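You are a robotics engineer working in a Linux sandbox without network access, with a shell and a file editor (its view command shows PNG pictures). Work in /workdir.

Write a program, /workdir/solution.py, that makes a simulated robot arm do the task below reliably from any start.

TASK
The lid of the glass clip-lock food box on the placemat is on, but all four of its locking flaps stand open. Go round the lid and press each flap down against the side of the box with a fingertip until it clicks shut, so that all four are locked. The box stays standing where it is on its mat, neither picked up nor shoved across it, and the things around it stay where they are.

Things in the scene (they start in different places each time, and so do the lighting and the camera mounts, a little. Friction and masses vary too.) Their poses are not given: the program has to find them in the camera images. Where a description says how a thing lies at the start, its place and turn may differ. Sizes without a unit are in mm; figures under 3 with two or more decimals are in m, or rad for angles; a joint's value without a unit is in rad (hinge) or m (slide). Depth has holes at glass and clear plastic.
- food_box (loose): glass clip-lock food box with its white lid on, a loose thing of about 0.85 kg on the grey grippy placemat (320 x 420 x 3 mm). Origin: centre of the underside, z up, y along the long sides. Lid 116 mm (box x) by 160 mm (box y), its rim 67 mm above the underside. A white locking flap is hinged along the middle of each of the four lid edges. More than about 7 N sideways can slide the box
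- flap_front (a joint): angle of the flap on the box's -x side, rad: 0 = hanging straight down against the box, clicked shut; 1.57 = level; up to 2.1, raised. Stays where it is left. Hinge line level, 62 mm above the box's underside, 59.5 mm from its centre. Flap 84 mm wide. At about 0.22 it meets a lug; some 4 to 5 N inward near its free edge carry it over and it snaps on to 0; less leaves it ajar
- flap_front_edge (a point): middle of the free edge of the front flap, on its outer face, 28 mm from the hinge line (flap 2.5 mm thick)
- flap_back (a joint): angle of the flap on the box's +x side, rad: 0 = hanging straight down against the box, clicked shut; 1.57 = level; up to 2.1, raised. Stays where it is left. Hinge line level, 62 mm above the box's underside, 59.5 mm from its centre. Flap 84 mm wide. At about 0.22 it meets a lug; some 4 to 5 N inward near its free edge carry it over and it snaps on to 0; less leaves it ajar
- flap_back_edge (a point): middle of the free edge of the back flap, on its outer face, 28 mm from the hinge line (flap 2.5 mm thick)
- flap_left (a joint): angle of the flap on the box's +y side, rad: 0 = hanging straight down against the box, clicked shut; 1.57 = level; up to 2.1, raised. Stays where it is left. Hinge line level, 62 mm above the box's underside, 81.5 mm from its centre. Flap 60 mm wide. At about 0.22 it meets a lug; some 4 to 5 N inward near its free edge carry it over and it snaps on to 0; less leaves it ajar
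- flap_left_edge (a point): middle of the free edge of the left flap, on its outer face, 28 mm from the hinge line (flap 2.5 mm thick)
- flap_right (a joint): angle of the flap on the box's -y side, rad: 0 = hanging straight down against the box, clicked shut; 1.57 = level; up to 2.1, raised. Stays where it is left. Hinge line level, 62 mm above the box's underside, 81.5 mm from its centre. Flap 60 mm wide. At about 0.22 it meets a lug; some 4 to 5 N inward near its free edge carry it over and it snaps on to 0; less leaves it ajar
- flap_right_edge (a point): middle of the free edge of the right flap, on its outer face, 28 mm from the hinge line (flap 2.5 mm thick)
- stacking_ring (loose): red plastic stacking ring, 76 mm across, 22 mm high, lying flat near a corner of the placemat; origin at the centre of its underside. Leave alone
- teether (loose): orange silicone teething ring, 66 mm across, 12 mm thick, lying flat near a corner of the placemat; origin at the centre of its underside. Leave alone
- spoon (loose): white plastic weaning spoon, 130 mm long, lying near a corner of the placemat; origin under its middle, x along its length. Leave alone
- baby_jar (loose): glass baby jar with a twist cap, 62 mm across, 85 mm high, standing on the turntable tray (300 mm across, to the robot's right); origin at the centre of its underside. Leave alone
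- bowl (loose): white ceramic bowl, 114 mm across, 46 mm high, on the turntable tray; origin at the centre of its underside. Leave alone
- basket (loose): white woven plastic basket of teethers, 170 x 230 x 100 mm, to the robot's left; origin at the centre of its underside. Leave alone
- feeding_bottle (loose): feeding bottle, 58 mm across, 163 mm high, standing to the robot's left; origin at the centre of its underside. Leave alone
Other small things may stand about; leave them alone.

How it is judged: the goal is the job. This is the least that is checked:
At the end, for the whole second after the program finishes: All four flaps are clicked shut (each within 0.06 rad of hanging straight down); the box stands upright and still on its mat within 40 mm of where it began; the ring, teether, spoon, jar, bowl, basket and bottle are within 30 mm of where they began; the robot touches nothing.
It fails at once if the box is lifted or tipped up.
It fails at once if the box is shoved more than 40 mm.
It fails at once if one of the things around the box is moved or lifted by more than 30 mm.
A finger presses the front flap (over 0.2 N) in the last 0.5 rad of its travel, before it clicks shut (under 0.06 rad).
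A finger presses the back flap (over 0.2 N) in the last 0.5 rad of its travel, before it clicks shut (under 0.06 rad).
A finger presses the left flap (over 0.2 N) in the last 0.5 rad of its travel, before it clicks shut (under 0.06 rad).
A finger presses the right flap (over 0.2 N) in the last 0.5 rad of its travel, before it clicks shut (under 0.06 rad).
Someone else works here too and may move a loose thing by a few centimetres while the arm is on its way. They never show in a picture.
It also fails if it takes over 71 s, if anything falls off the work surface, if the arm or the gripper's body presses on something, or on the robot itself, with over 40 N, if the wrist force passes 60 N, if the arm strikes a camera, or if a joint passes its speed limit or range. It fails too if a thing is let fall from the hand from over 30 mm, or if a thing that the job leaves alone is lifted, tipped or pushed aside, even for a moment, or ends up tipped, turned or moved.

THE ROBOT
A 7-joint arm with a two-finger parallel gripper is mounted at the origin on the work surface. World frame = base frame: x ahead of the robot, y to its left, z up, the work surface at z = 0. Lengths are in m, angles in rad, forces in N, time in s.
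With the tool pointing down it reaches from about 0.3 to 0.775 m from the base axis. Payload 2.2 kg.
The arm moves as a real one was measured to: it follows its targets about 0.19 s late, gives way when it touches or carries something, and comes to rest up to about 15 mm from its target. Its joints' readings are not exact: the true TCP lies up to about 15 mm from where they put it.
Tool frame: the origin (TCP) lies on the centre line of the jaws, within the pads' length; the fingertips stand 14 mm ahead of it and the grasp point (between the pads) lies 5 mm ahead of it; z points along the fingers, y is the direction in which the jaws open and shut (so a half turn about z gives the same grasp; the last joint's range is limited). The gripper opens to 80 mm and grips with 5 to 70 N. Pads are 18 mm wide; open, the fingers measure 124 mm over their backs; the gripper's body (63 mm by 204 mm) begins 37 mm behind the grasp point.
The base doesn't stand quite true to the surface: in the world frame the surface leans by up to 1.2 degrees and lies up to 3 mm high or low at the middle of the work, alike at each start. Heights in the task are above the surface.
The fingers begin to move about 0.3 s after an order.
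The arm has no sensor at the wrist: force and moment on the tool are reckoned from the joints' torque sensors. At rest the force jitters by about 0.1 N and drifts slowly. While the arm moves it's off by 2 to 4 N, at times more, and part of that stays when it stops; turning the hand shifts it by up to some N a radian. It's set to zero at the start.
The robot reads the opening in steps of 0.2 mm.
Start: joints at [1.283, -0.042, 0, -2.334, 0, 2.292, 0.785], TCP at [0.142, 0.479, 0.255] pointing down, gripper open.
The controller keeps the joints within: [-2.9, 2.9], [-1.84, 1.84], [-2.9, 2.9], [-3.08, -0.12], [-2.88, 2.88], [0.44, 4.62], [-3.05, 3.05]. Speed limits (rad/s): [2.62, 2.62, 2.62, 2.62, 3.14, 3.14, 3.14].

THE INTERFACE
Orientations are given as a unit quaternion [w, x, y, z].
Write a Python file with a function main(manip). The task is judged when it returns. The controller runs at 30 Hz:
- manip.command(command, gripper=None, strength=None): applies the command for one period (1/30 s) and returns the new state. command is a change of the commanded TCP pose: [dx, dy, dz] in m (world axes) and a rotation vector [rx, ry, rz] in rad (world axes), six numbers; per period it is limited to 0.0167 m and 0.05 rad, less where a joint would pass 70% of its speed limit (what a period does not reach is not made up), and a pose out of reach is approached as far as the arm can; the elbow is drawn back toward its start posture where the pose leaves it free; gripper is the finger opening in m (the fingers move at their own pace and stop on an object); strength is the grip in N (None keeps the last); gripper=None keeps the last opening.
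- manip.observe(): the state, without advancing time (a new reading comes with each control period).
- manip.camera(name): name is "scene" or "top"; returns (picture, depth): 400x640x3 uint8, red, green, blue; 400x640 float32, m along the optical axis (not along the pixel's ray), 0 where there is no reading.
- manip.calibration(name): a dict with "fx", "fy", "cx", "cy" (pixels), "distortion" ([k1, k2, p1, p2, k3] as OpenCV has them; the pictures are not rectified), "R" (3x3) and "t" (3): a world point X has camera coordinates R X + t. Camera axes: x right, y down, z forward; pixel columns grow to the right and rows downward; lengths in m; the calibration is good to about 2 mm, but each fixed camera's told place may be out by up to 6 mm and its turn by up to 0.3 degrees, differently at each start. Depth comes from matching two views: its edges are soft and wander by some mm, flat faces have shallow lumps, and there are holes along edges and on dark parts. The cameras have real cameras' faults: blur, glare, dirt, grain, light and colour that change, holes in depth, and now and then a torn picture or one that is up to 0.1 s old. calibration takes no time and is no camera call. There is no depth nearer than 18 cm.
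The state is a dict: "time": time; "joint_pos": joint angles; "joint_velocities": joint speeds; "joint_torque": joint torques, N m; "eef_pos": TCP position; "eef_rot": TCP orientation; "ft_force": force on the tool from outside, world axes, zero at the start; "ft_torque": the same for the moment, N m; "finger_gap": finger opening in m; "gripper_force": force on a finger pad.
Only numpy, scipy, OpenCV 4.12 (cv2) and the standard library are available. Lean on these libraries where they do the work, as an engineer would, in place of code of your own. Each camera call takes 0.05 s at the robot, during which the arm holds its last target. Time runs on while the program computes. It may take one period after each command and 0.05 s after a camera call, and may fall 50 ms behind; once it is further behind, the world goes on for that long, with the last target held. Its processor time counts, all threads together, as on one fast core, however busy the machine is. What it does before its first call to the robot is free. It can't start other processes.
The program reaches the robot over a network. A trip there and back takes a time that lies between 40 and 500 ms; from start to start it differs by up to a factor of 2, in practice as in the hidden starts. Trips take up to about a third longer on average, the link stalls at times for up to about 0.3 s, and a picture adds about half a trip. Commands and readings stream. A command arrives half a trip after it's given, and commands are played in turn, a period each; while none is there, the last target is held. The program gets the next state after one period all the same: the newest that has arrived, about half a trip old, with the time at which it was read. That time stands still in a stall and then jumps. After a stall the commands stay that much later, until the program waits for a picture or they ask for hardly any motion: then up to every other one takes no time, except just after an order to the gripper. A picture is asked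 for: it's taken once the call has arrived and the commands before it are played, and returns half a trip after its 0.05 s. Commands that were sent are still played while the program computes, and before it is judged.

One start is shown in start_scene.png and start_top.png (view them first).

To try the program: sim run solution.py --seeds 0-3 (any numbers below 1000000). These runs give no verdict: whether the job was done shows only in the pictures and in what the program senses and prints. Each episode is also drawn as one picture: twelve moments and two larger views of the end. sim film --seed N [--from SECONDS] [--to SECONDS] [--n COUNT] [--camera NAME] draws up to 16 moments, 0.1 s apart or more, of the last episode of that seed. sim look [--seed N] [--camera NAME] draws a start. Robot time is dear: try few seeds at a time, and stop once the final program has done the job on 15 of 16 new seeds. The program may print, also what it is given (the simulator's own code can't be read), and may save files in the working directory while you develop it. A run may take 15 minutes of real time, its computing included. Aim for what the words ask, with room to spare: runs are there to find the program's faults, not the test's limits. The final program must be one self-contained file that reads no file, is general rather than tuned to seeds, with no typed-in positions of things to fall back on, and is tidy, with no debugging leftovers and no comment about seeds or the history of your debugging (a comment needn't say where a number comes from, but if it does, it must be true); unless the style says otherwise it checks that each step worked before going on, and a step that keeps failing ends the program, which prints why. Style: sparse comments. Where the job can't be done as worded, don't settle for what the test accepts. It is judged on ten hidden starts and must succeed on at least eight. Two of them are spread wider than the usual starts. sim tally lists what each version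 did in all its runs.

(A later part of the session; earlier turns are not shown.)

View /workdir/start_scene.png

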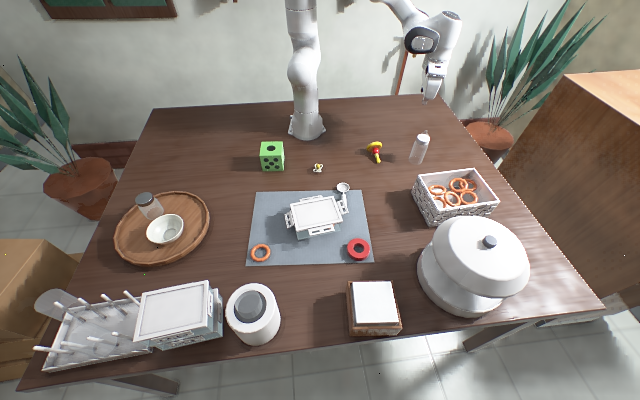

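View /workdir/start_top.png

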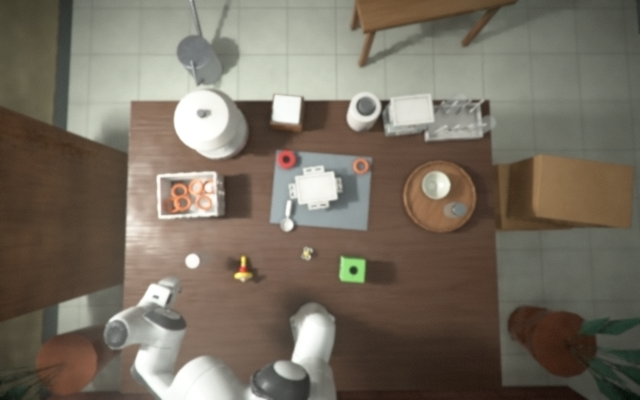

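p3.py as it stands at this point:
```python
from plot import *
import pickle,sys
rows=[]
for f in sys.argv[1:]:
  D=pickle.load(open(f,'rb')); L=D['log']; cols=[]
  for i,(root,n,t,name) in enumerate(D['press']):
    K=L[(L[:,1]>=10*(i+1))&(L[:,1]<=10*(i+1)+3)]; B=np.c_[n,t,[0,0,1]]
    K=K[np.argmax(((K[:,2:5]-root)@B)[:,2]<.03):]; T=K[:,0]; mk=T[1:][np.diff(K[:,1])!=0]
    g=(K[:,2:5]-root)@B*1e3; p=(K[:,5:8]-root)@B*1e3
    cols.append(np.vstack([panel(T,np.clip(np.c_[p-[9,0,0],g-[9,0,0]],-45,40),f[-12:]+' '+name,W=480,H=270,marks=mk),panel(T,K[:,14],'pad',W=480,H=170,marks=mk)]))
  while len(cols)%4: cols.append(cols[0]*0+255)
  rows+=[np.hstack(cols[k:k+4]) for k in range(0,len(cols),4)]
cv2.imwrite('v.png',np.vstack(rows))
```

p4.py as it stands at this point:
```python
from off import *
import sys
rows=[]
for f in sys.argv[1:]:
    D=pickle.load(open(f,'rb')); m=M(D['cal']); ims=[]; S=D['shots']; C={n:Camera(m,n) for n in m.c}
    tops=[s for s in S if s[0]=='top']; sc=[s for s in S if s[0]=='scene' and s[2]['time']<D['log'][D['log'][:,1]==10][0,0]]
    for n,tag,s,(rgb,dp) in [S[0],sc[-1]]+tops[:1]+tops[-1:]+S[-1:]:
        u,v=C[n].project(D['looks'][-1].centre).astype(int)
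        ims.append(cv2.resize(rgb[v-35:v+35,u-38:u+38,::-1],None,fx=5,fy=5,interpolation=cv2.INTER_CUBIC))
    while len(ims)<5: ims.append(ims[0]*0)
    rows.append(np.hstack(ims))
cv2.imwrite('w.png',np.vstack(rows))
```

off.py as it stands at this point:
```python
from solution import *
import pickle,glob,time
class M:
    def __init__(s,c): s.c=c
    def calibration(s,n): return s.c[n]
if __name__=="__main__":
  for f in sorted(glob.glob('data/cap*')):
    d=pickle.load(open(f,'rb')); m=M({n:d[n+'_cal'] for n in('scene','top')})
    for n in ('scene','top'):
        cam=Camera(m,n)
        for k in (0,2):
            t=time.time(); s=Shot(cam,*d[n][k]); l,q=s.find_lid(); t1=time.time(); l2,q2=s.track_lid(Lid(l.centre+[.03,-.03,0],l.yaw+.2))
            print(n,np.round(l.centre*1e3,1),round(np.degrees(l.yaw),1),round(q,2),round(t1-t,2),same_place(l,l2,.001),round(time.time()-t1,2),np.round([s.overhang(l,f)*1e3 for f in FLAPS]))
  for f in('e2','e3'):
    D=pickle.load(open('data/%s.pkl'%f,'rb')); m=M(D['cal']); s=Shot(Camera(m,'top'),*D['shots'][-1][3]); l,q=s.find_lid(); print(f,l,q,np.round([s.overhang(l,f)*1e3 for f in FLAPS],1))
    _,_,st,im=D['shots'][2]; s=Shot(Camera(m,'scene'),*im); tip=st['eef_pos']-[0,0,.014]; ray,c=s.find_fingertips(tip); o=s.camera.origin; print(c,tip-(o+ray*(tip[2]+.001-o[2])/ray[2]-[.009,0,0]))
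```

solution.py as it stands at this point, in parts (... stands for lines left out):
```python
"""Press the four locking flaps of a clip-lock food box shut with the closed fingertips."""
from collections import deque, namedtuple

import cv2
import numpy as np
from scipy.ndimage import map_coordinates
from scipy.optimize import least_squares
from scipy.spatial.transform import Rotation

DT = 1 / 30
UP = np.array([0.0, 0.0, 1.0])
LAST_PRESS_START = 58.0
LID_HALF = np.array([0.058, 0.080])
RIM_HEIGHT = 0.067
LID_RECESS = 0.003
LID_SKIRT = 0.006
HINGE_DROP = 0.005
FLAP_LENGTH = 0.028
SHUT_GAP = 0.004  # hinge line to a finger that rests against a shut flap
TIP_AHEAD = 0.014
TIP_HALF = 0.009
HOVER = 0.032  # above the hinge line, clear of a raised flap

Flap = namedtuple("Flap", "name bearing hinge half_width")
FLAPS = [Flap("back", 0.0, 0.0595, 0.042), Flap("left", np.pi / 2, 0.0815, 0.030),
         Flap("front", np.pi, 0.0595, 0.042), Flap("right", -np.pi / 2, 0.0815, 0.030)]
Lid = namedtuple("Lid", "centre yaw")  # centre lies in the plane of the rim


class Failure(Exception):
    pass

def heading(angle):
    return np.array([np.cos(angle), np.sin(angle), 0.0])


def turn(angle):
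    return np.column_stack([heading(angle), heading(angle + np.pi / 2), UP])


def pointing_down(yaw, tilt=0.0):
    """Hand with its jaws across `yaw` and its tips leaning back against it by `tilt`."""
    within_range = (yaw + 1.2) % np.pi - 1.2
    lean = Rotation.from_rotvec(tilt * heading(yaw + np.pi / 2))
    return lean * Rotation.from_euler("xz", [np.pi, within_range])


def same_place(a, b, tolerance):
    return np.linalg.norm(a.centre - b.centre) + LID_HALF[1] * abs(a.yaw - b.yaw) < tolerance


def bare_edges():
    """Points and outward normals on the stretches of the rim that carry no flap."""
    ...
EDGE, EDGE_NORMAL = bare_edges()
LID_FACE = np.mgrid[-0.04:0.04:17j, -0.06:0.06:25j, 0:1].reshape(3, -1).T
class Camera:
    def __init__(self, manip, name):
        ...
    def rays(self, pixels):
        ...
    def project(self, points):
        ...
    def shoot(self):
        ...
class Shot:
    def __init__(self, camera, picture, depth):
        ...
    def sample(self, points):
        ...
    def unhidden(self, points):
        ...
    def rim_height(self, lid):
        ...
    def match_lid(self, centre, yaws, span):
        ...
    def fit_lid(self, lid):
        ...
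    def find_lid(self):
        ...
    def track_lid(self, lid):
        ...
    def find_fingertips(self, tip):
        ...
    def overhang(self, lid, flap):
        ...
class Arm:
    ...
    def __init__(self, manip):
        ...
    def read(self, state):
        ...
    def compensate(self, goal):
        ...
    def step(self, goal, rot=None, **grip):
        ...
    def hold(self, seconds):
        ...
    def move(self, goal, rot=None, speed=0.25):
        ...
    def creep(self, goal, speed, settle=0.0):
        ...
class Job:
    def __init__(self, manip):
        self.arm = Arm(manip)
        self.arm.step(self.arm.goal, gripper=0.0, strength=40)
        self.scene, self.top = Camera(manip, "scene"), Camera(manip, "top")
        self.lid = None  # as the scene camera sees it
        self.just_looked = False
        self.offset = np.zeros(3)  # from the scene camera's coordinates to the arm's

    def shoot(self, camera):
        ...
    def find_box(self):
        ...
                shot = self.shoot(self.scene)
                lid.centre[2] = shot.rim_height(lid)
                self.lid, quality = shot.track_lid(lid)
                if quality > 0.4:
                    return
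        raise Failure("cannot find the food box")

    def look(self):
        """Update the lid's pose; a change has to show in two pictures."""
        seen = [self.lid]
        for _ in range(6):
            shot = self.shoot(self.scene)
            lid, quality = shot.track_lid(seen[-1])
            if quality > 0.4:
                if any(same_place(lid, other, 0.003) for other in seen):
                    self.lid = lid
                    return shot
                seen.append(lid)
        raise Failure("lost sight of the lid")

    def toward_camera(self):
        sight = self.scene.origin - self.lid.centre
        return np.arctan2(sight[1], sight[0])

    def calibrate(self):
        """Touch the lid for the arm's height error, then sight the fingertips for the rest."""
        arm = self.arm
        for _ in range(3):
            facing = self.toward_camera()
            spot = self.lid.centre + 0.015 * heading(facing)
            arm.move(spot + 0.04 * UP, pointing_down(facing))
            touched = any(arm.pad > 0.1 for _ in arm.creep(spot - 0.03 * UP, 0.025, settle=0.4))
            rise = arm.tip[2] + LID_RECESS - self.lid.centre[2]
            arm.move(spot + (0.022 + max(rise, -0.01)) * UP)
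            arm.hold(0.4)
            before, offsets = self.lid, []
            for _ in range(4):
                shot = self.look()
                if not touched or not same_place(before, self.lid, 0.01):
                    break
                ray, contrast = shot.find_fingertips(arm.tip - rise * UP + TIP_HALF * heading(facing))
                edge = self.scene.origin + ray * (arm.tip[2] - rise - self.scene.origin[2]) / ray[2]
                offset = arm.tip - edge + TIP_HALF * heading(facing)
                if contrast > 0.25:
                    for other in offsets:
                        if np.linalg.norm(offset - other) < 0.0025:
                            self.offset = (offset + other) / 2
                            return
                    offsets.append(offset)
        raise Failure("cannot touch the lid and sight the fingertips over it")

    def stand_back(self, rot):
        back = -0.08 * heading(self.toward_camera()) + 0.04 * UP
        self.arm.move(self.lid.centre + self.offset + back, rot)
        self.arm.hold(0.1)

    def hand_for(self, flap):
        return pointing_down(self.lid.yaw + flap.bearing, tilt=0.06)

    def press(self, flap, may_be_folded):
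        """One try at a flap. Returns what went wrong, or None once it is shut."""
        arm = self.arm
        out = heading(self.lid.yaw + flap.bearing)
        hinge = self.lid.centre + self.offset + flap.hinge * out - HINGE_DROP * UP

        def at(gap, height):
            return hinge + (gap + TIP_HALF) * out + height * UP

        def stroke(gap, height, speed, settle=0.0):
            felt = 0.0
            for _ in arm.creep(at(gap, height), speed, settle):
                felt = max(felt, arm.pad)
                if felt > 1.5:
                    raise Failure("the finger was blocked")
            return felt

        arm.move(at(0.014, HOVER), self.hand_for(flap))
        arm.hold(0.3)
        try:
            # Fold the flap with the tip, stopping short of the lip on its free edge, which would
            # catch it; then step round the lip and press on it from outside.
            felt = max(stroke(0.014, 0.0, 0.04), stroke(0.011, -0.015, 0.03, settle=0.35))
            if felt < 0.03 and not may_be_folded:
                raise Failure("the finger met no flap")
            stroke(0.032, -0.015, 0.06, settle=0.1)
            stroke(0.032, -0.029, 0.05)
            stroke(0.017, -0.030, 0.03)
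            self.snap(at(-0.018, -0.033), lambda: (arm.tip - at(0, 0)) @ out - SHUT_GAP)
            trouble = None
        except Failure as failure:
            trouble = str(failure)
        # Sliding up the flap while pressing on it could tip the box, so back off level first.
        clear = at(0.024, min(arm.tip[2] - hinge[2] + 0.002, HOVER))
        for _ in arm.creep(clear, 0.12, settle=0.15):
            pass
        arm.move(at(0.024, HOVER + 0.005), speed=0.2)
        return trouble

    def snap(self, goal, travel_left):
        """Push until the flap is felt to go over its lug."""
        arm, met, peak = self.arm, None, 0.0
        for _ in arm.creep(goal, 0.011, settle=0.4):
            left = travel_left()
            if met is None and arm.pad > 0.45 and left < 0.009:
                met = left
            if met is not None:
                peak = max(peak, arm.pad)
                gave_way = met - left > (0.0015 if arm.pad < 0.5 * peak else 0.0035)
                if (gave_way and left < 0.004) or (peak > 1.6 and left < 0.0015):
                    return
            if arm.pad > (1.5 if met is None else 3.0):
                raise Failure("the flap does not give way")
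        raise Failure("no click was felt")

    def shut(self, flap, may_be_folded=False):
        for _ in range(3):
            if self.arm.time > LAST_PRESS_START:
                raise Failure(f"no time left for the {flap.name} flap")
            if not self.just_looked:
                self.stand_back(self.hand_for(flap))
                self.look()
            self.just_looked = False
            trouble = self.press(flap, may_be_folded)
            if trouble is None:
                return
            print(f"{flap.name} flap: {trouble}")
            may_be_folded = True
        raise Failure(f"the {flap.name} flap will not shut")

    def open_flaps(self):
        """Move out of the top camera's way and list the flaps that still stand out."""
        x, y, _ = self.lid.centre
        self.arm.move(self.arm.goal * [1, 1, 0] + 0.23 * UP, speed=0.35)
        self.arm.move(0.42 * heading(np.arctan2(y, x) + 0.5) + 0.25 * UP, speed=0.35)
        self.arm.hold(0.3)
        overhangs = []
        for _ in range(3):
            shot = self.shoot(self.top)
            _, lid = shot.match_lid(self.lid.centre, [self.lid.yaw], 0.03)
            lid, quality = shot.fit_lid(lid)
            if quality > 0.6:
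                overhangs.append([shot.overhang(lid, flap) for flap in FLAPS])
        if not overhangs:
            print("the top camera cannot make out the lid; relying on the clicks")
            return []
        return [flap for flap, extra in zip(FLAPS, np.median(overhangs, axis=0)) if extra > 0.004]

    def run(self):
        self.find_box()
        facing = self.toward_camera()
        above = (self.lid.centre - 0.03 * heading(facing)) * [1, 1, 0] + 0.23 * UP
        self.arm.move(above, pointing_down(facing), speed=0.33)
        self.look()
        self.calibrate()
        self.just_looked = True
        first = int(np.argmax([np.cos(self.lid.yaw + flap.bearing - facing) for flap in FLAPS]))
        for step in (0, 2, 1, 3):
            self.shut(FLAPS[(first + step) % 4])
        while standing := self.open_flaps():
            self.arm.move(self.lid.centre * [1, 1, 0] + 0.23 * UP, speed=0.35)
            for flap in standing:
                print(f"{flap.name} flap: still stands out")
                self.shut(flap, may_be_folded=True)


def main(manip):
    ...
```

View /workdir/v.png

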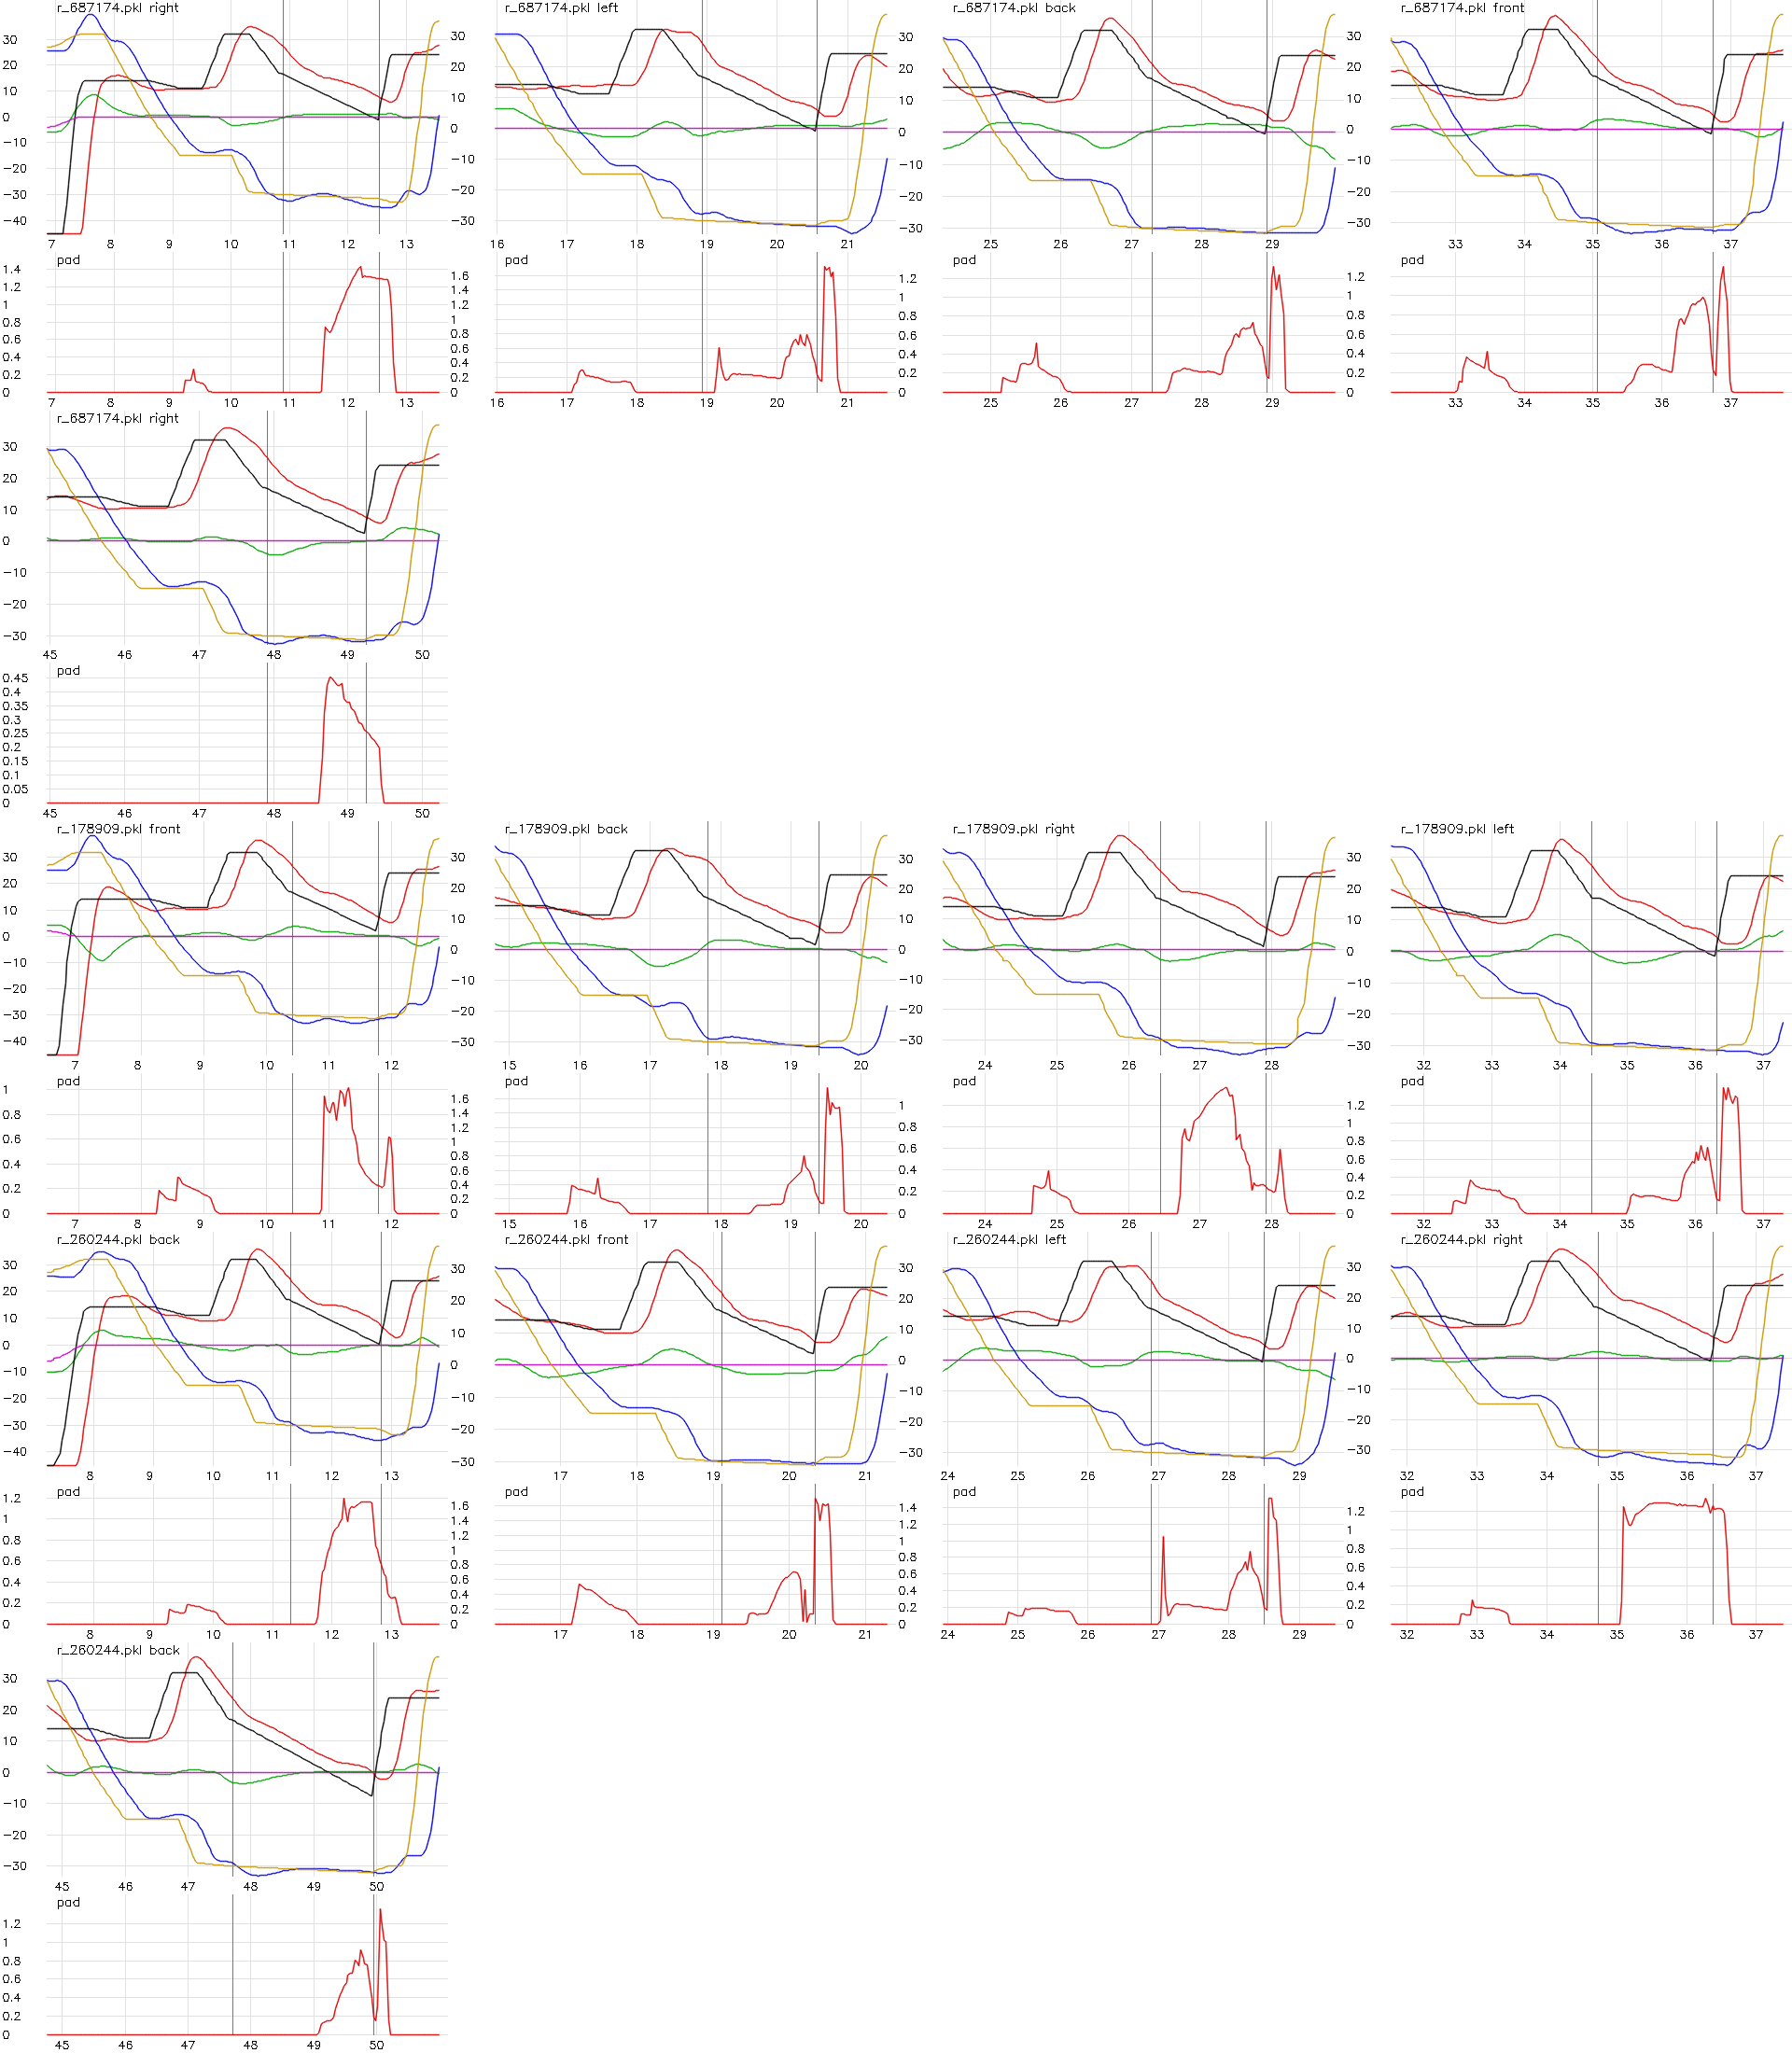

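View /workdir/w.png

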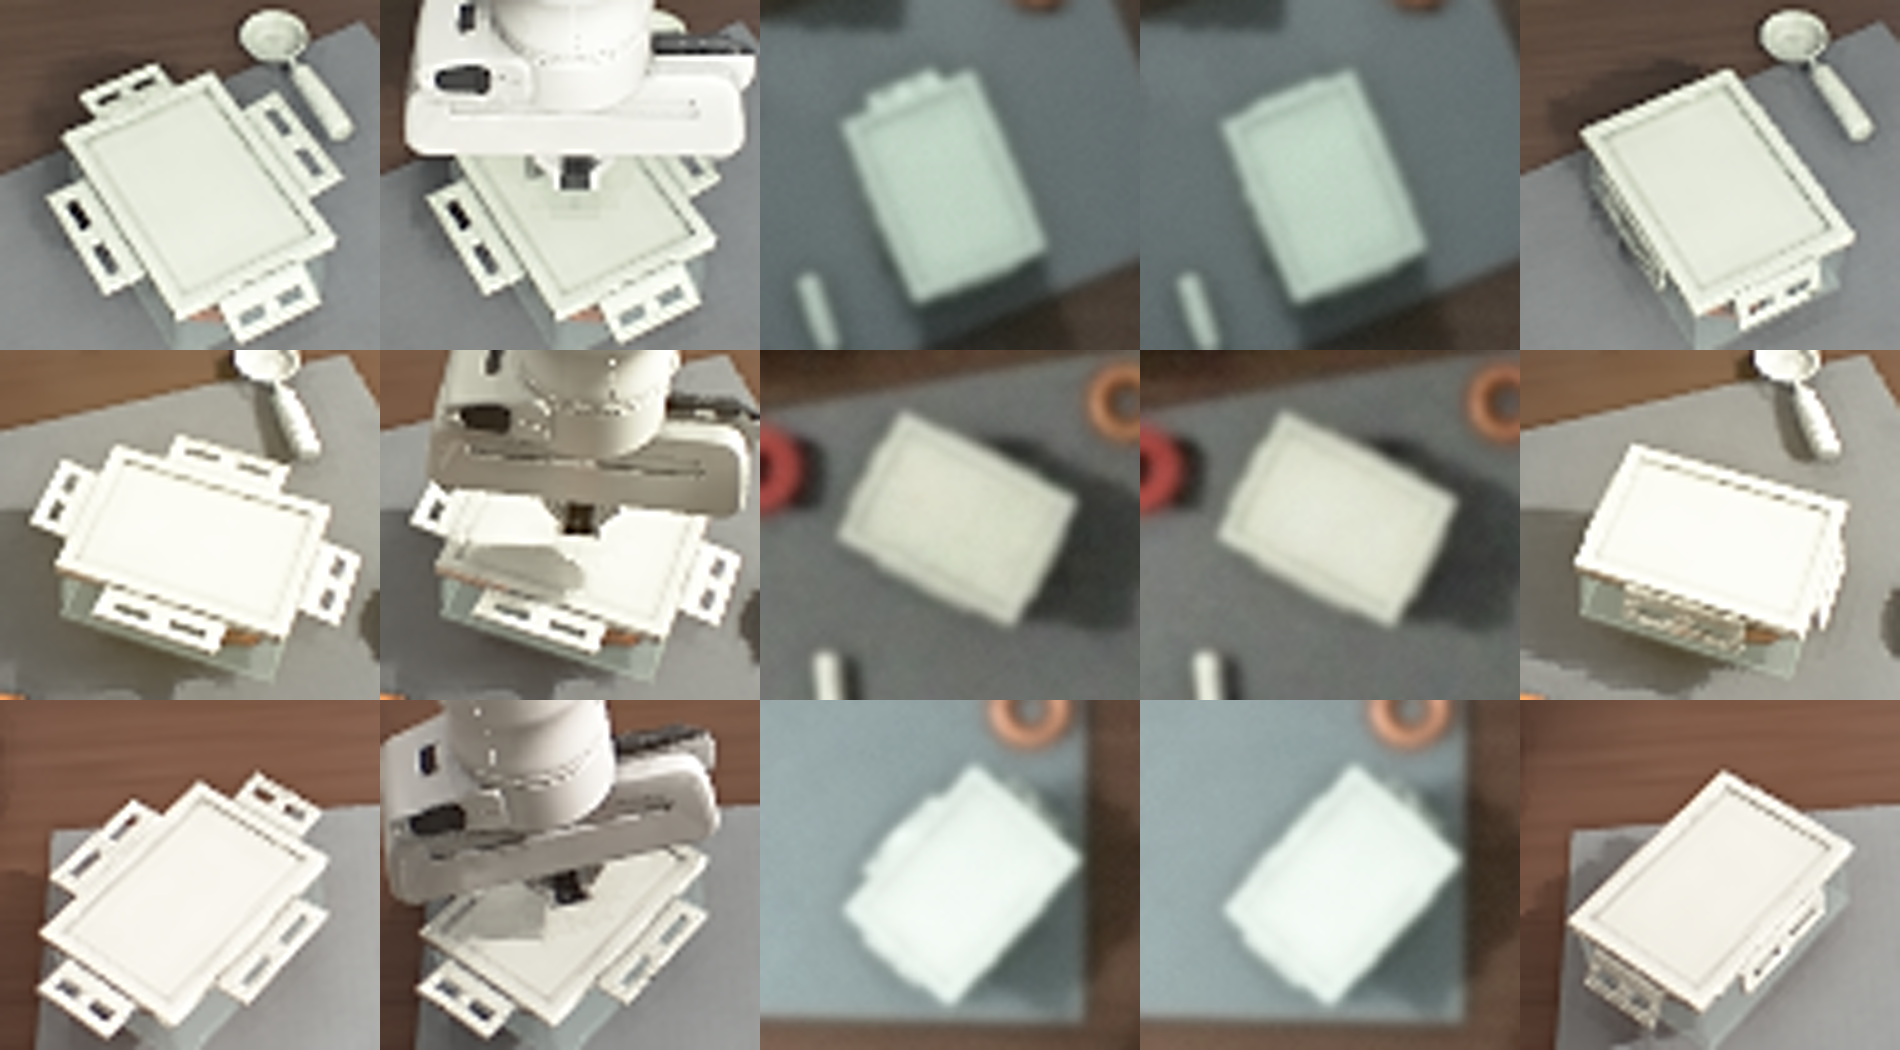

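```bash
cd /workdir; python3 - <<'E'
s=open('solution.py').read()
def between(a,b,new):
    global s
    i=s.index(a); j=s.index(b,i); s=s[:i]+new+s[j:]
between("def pointing_down","def same_place",'''def pointing_down(yaw):
    """Hand upright with its jaws across `yaw`, in the half turn that suits the last joint."""
    return Rotation.from_euler("xz", [np.pi, (yaw + 1.2) % np.pi - 1.2])


''')
between("    def look(self)","    def open_flaps",'''    def look(self):
        """Update the lid's pose; a change has to show in two pictures."""
        seen = [self.lid]
        for _ in range(6):
            lid, quality = self.shoot(self.scene).track_lid(seen[-1])
            if quality > 0.45:
                if any(same_place(lid, other, 0.003) for other in seen):
                    self.lid = lid
                    return
                seen.append(lid)
        raise Failure("lost sight of the lid")

    def stand_back_and_look(self, rot=None):
        self.arm.move(self.lid.centre + self.offset - 0.08 * heading(self.facing) + 0.045 * UP, rot)
        self.arm.hold(0.1)
        self.look()

    def sight_fingertips(self, rise):
        """The arm's offset from two pictures that agree, given its vertical part; else None."""
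        arm, origin, offsets = self.arm, self.scene.origin, []
        for _ in range(5):
            shot = self.shoot(self.scene)
            near_edge = arm.tip + TIP_HALF * heading(self.facing)
            ray, contrast = shot.find_fingertips(near_edge - rise * UP)
            offset = near_edge - origin - ray * (near_edge[2] - rise - origin[2]) / ray[2]
            if contrast > 0.25:
                for other in offsets:
                    if np.linalg.norm(offset - other) < 0.0025:
                        return (offset + other) / 2
                offsets.append(offset)
        return None

    def calibrate(self):
        """Touch the lid for the arm's height error, then sight the fingertips for the rest."""
        arm = self.arm
        for _ in range(3):
            lid = self.lid
            spot = lid.centre + 0.015 * heading(self.facing)
            arm.move(spot + 0.04 * UP)
            touched = any(arm.pad > 0.1 for _ in arm.creep(spot - 0.03 * UP, 0.022, settle=0.4))
            rise = arm.tip[2] + LID_RECESS - lid.centre[2]
            arm.move(spot + (0.022 + max(rise, -0.01)) * UP)
            arm.hold(0.4)
            offset = self.sight_fingertips(rise) if touched else None
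            arm.move(spot + 0.05 * UP)
            self.stand_back_and_look()
            if offset is not None and np.linalg.norm(lid.centre - self.lid.centre) < 0.02:
                self.offset = offset
                return
        raise Failure("cannot touch the lid and sight the fingertips over it")

    def press(self, flap, may_be_folded):
        """One try at a flap. Returns what went wrong, or None once it is shut."""
        arm = self.arm
        bearing = self.lid.yaw + flap.bearing
        out = heading(bearing)
        hinge = self.lid.centre + self.offset + flap.hinge * out - HINGE_DROP * UP

        def at(gap, height):
            return hinge + (gap + TIP_HALF) * out + height * UP

        def stroke(gap, height, speed, settle=0.0):
            felt = 0.0
            for _ in arm.creep(at(gap, height), speed, settle):
                felt = max(felt, arm.pad)
                if felt > 1.8:
                    raise Failure("the finger was blocked")
            return felt

        arm.move(at(0.014, HOVER), pointing_down(bearing))
        arm.hold(0.3)
        try:
            # Fold the flap with the tip, stopping short of the lip on its free edge, which would
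            # catch it. Then step round the lip and follow its arc in: a level push would jam.
            felt = max(stroke(0.014, 0.0, 0.04), stroke(0.009, -0.018, 0.03, settle=0.45))
            if felt < 0.03 and not may_be_folded:
                raise Failure("the finger met no flap")
            stroke(0.027, -0.018, 0.06, settle=0.15)
            stroke(0.025, -0.022, 0.03)
            push = chain(arm.creep(at(0.013, -0.0295), 0.02),
                         arm.creep(at(-0.018, -0.032), 0.010, settle=0.4))
            self.await_click((arm.tip - at(SHUT_GAP, 0.0)) @ out for _ in push)
            trouble = None
        except Failure as failure:
            trouble = str(failure)
        # Sliding up the flap while pressing on it could tip the box, so back off level first.
        for _ in arm.creep(at(0.024, arm.tip[2] - hinge[2] + 0.002), 0.12, settle=0.15):
            pass
        arm.move(at(0.024, HOVER + 0.005), speed=0.2)
        return trouble

    def await_click(self, travel_left):
        """The pad feels a click as the lug's resistance, a dip, then the side of the box."""
        arm, peak, dip_time, firm_from = self.arm, 0.0, None, None
        for left in travel_left:
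            if dip_time is not None and arm.time > dip_time + 0.35:
                peak, dip_time = 0.0, None
            if dip_time is None:
                peak = max(peak, arm.pad)
                if peak > 0.45 and arm.pad < 0.45 * peak:
                    dip_time = arm.time
            elif arm.pad > max(0.9, peak) and left < 0.005:
                return
            # A firm stop without a dip is a flap already shut if it comes at the side of the box.
            if arm.pad < 0.95:
                firm_from = None
            elif firm_from is None:
                firm_from = left
            elif firm_from < 0.0025 and (firm_from - left > 0.0025 or arm.pad > 2.6):
                return
            elif firm_from - left > 0.004 or arm.pad > 3.2:
                raise Failure("the flap does not give way")
        raise Failure("no click was felt")

    def shut(self, flap, may_be_folded=False):
        for _ in range(3):
            if self.arm.time > LAST_PRESS_START:
                raise Failure(f"no time left for the {flap.name} flap")
            self.stand_back_and_look(pointing_down(self.lid.yaw + flap.bearing))
            trouble = self.press(flap, may_be_folded)
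            if trouble is None:
                return
            print(f"{flap.name} flap: {trouble}")
            may_be_folded = True
        raise Failure(f"the {flap.name} flap will not shut")

''')
between("    def run(self)","        while standing",'''    def run(self):
        self.find_box()
        sight = self.scene.origin - self.lid.centre
        self.facing = np.arctan2(sight[1], sight[0])
        above = (self.lid.centre - 0.03 * heading(self.facing)) * [1, 1, 0] + 0.23 * UP
        self.arm.move(above, pointing_down(self.facing), speed=0.33)
        self.look()
        self.calibrate()
        first = int(np.argmin([np.cos(self.lid.yaw + flap.bearing - self.facing) for flap in FLAPS]))
        for step in (0, 2, 1, 3):
            self.shut(FLAPS[(first + step) % 4])
''')
s=s.replace("        self.just_looked = False\n","        self.facing = 0.0  # bearing from the box to the scene camera\n").replace("namedtuple\n\n","namedtuple\nfrom itertools import chain\n\n",1)
open('solution.py','w').write(s)
w=open('wrap.py').read().replace("Job.snap","Job.await_click"); open('wrap.py','w').write(w)
E
cat > go.sh <<'E'
cat solution.py wrap.py > dbg.py; sim run dbg.py --seeds $1 > out.txt; grep -v drawn out.txt; cat out.txt >> all.txt; F=$(grep -o '/workdir/data/r_.*pkl' out.txt); python3 p3.py $F; python3 p4.py $F
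E
sh go.sh 1-3
```

View /workdir/v.png

View /workdir/w.png

```text
seed 1: ran (44.21 s, 0.07 s of it while the program computed)
  peaks (forces smoothed over 0.04 s; joint_speed as a share of its limit): {'wrist_N': 10.26, 'joint_speed': 0.45}
  printed:
    found [593.9 -13.3  64.3] 111.2
    8.8 left [593.9 -13.3  64.3] 111.2 off [ 9.3 -0.8 10.8]
    16.1 right [594.1 -13.2  64.3] 111.1 off [ 9.3 -0.8 10.8]
    25.2 front [594.4 -12.9  64.3] 110.7 off [ 9.3 -0.8 10.8]
    33.6 back [594.3 -12.8  64.3] 110.7 off [ 9.3 -0.8 10.8]
    all four flaps are shut
    overhang [-4.  -4.3 -2.  -1. ]
    /workdir/data/r_687174.pkl
seed 2: ran (45.09 s, 0.15 s of it while the program computed)
  peaks (forces smoothed over 0.04 s; joint_speed as a share of its limit): {'wrist_N': 10.75, 'joint_speed': 0.4}
  printed:
    found [569.4  72.4  66.9] 153.1
    8.8 back [569.6  72.7  66.9] 153.0 off [11.6 -4.   8. ]
    15.8 front [570.1  72.4  66.9] 153.0 off [11.6 -4.   8. ]
    25.2 left [569.4  72.6  66.9] 152.8 off [11.6 -4.   8. ]
    33.2 right [569.5  72.7  66.9] 152.8 off [11.6 -4.   8. ]
    all four flaps are shut
    overhang [-2.9 -3.1 -2.5  0.5]
    /workdir/data/r_178909.pkl
seed 3: ran (45.58 s, 0.33 s of it while the program computed)
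  peaks (forces smoothed over 0.04 s; joint_speed as a share of its limit): {'wrist_N': 10.28, 'joint_speed': 0.43}
  printed:
    found [ 592.2 -173.4   72.8] 49.0
    10.1 front [ 592.3 -173.5   72.8] 48.9 off [ 7.8 -0.4  3. ]
    16.9 back [ 592.  -173.2   72.8] 48.8 off [ 7.8 -0.4  3. ]
    26.4 right [ 592.4 -173.9   72.8] 48.8 off [ 7.8 -0.4  3. ]
    35.1 left [ 591.9 -173.4   72.8] 48.3 off [ 7.8 -0.4  3. ]
    all four flaps are shut
    overhang [-2.6 -1.9 -0.5 -1. ]
    /workdir/data/r_260244.pkl
3 run
```

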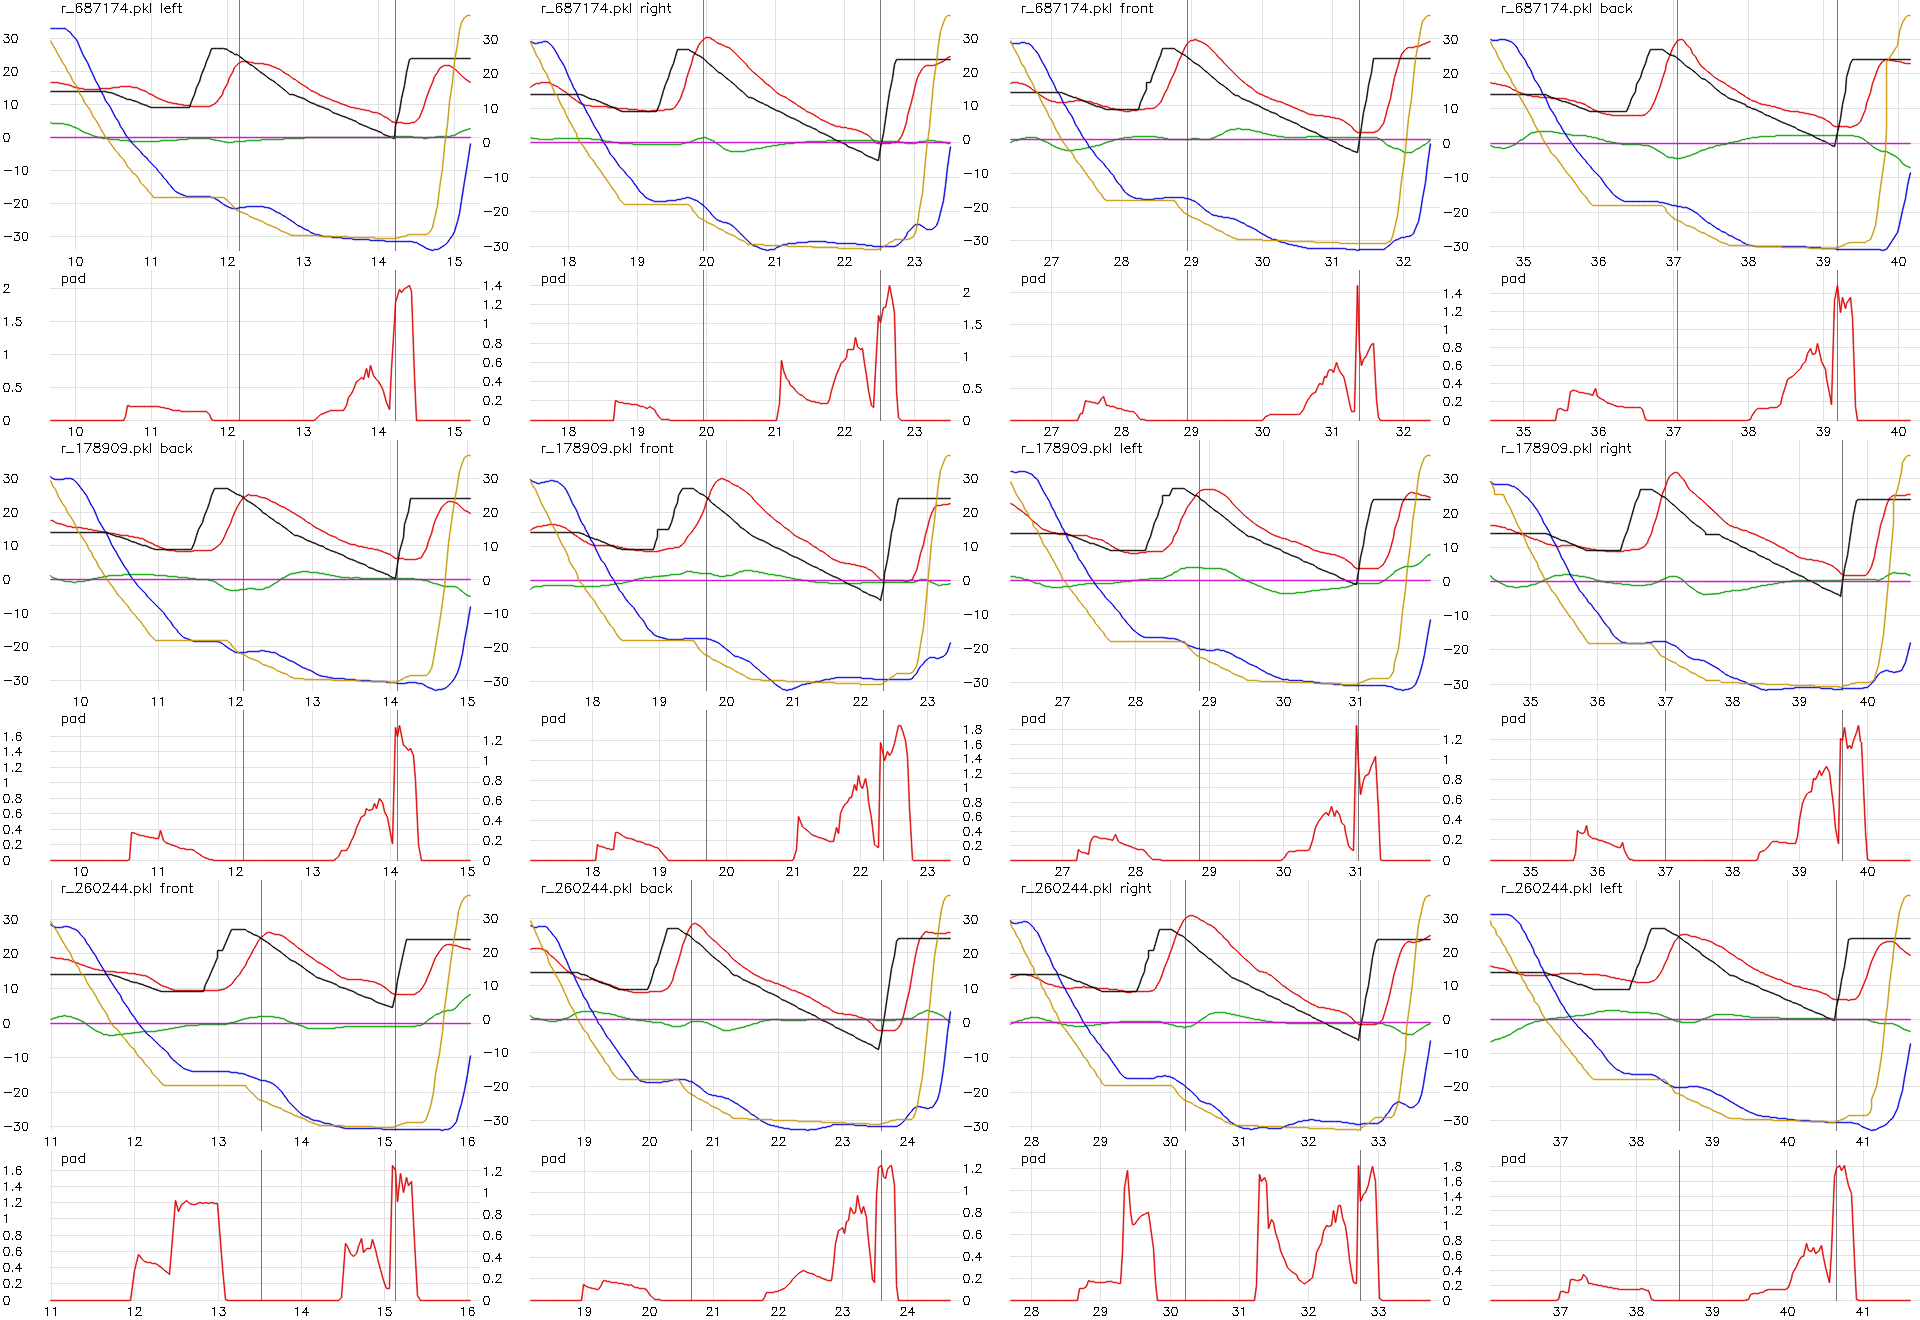

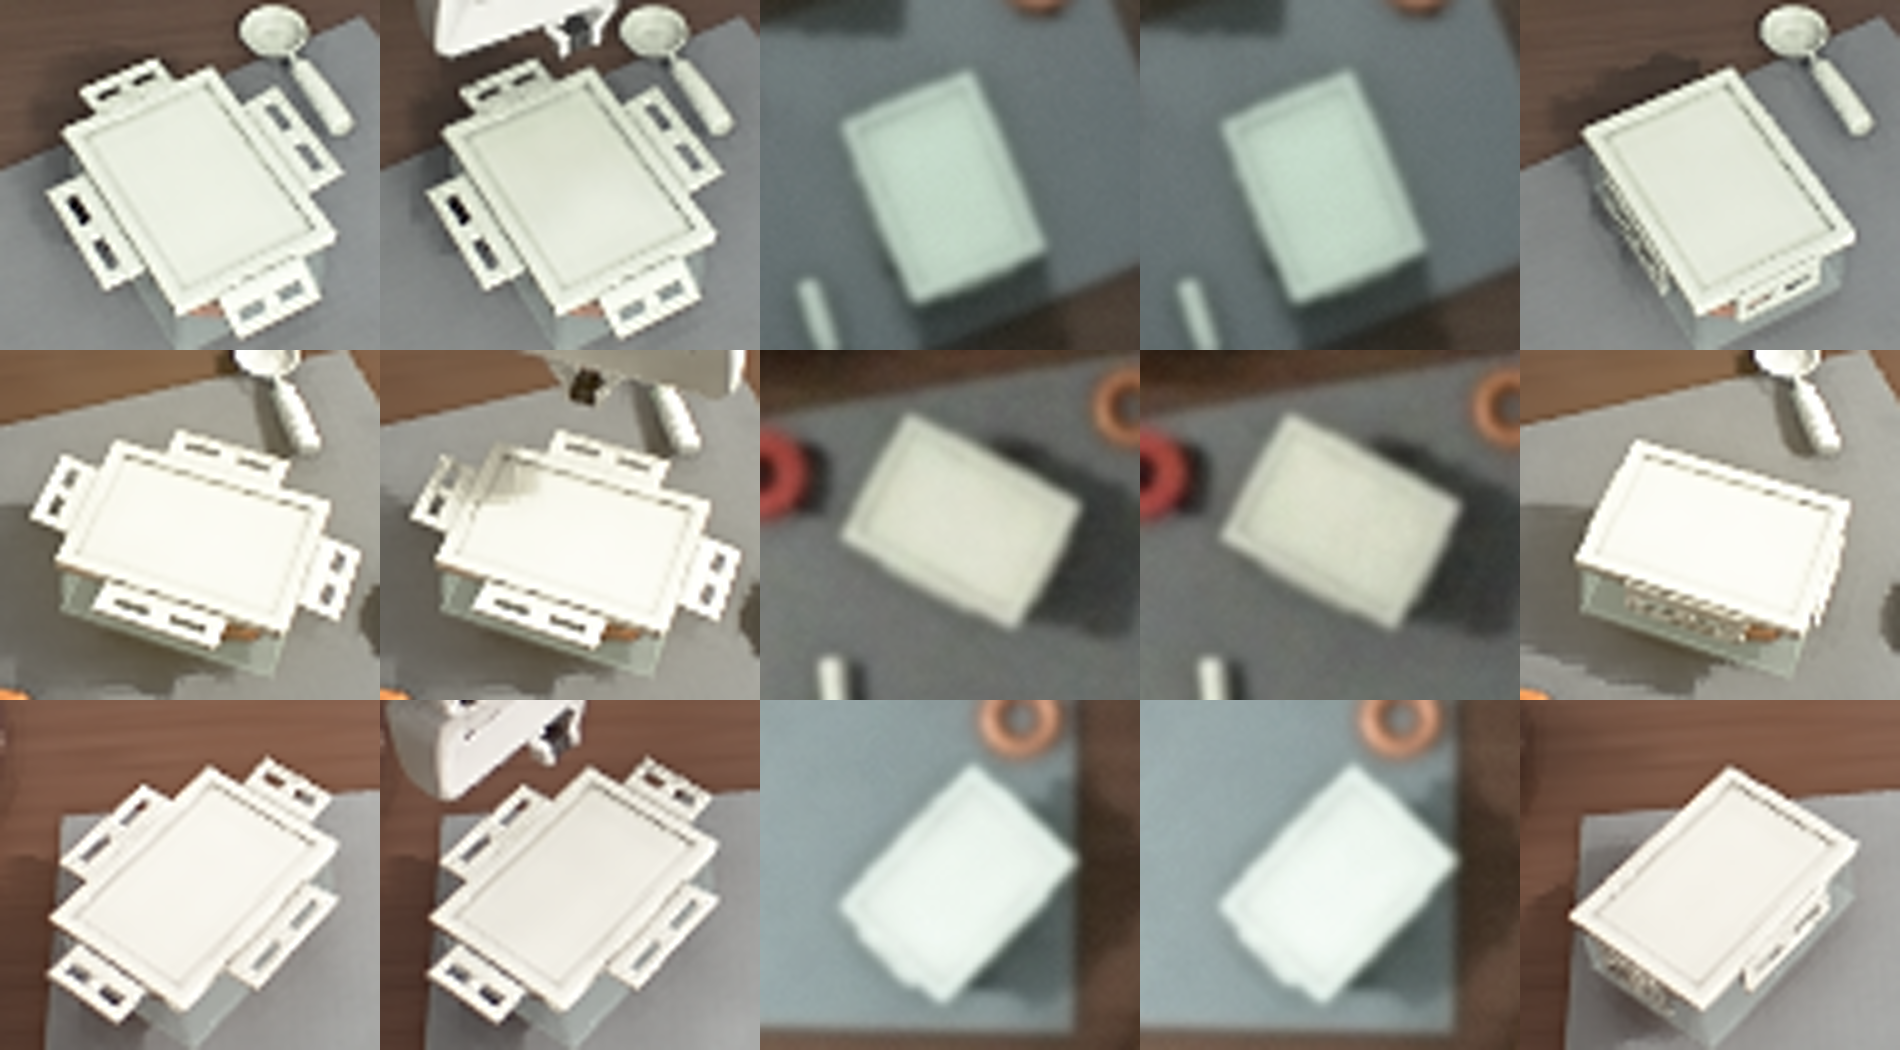

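```bash
cd /workdir; cat > p6.py <<'E'
from off import *
import sys
ims=[]
for f in sys.argv[1:]:
    D=pickle.load(open(f,'rb')); m=M(D['cal']); L=D['log']; cam=Camera(m,'scene'); A=[];b=[];zz=[]
    for i,(root,n,t,name) in enumerate(D['press']):
        K=L[L[:,1]==10*(i+1)+1]
        if not len(K): continue
        A.append([*n[:2],1]); b.append((K[-1,5:8]-root)@n-.009)
    x=np.linalg.lstsq(np.array(A),np.array(b),rcond=None)[0]
    t0=L[L[:,1]==10][0,0]; lid=D['looks'][0]
    K=L[L[:,0]<t0]; ztouch=K[np.argmax(K[:,14]>.1),7]; rise=ztouch+.003-lid.centre[2]
    print(f[-12:],'walls',np.round(np.array(b)*1e3,1),'resid xy, gap',np.round(x*1e3,1),'zmin',round((ztouch-K[:,7].min())*1e3,1),'padmax',round(K[:,14].max(),1))
    sight=cam.origin-lid.centre; h=heading(np.arctan2(sight[1],sight[0]))
    for n,tag,s,im in D['shots']:
        tip=s['eef_pos']+Rotation.from_quat(np.roll(s['eef_rot'],-1)).apply([0,0,.014])
        if s['time']<t0 and tip[2]<ztouch+.035 and '-v' not in f:
            sh=Shot(cam,*im); e=tip+.009*h; ray,c=sh.find_fingertips(e-rise*UP); P=cam.origin+ray*(e[2]-rise-cam.origin[2])/ray[2]
            root,n_,_,name=D['press'][0]; fl=[q for q in FLAPS if q.name==name][0]; off=root-(lid.centre+fl.hinge*n_-.005*UP)+[*x[:2],0]
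            print('    err',np.round((e-P-off)*1e3,1),round(c,2))
            p=cam.project(P); u,v=p.astype(int); I=cv2.resize(im[0][v-12:v+8,u-10:u+10,::-1],None,fx=14,fy=14,interpolation=cv2.INTER_NEAREST)
            for q,col in((p,(0,0,255)),(cam.project(e-off),(0,200,0))): cv2.circle(I,tuple(((q-[u-10,v-12]+.5)*14).astype(int)),3,col,-1)
            ims.append(I)
while len(ims)%6: ims.append(ims[0]*0)
cv2.imwrite('x.png',np.vstack([np.hstack(ims[k:k+6]) for k in range(0,len(ims),6)]))
E
python3 p6.py $(grep -o '/workdir/data/r_.*pkl' out.txt)
```

View /workdir/x.png

```text
r_687174.pkl walls [ 4.4 -0.2  2.2  4.8] resid xy, gap [-2.6  0.4  2.8] zmin 0.1 padmax 7.4
    err [ 2.3 -0.3  0. ] 0.64
    err [ 2.9 -0.5  0. ] 0.58
r_178909.pkl walls [6.3 0.  3.7 2.4] resid xy, gap [-3.1  0.9  3.1] zmin 0.1 padmax 7.1
    err [ 3.2 -1.2 -0. ] 1.24
    err [ 3.  -0.6  0. ] 1.28
r_260244.pkl walls [ 8.5 -3.2 -0.4  5.9] resid xy, gap [-6.3 -2.3  2.7] zmin 0.1 padmax 5.6
    err [ 3.6  2.5 -0. ] 0.88
    err [ 6.2  2.2 -0. ] 0.81
    err [6.3 2.3 0. ] 0.82
```

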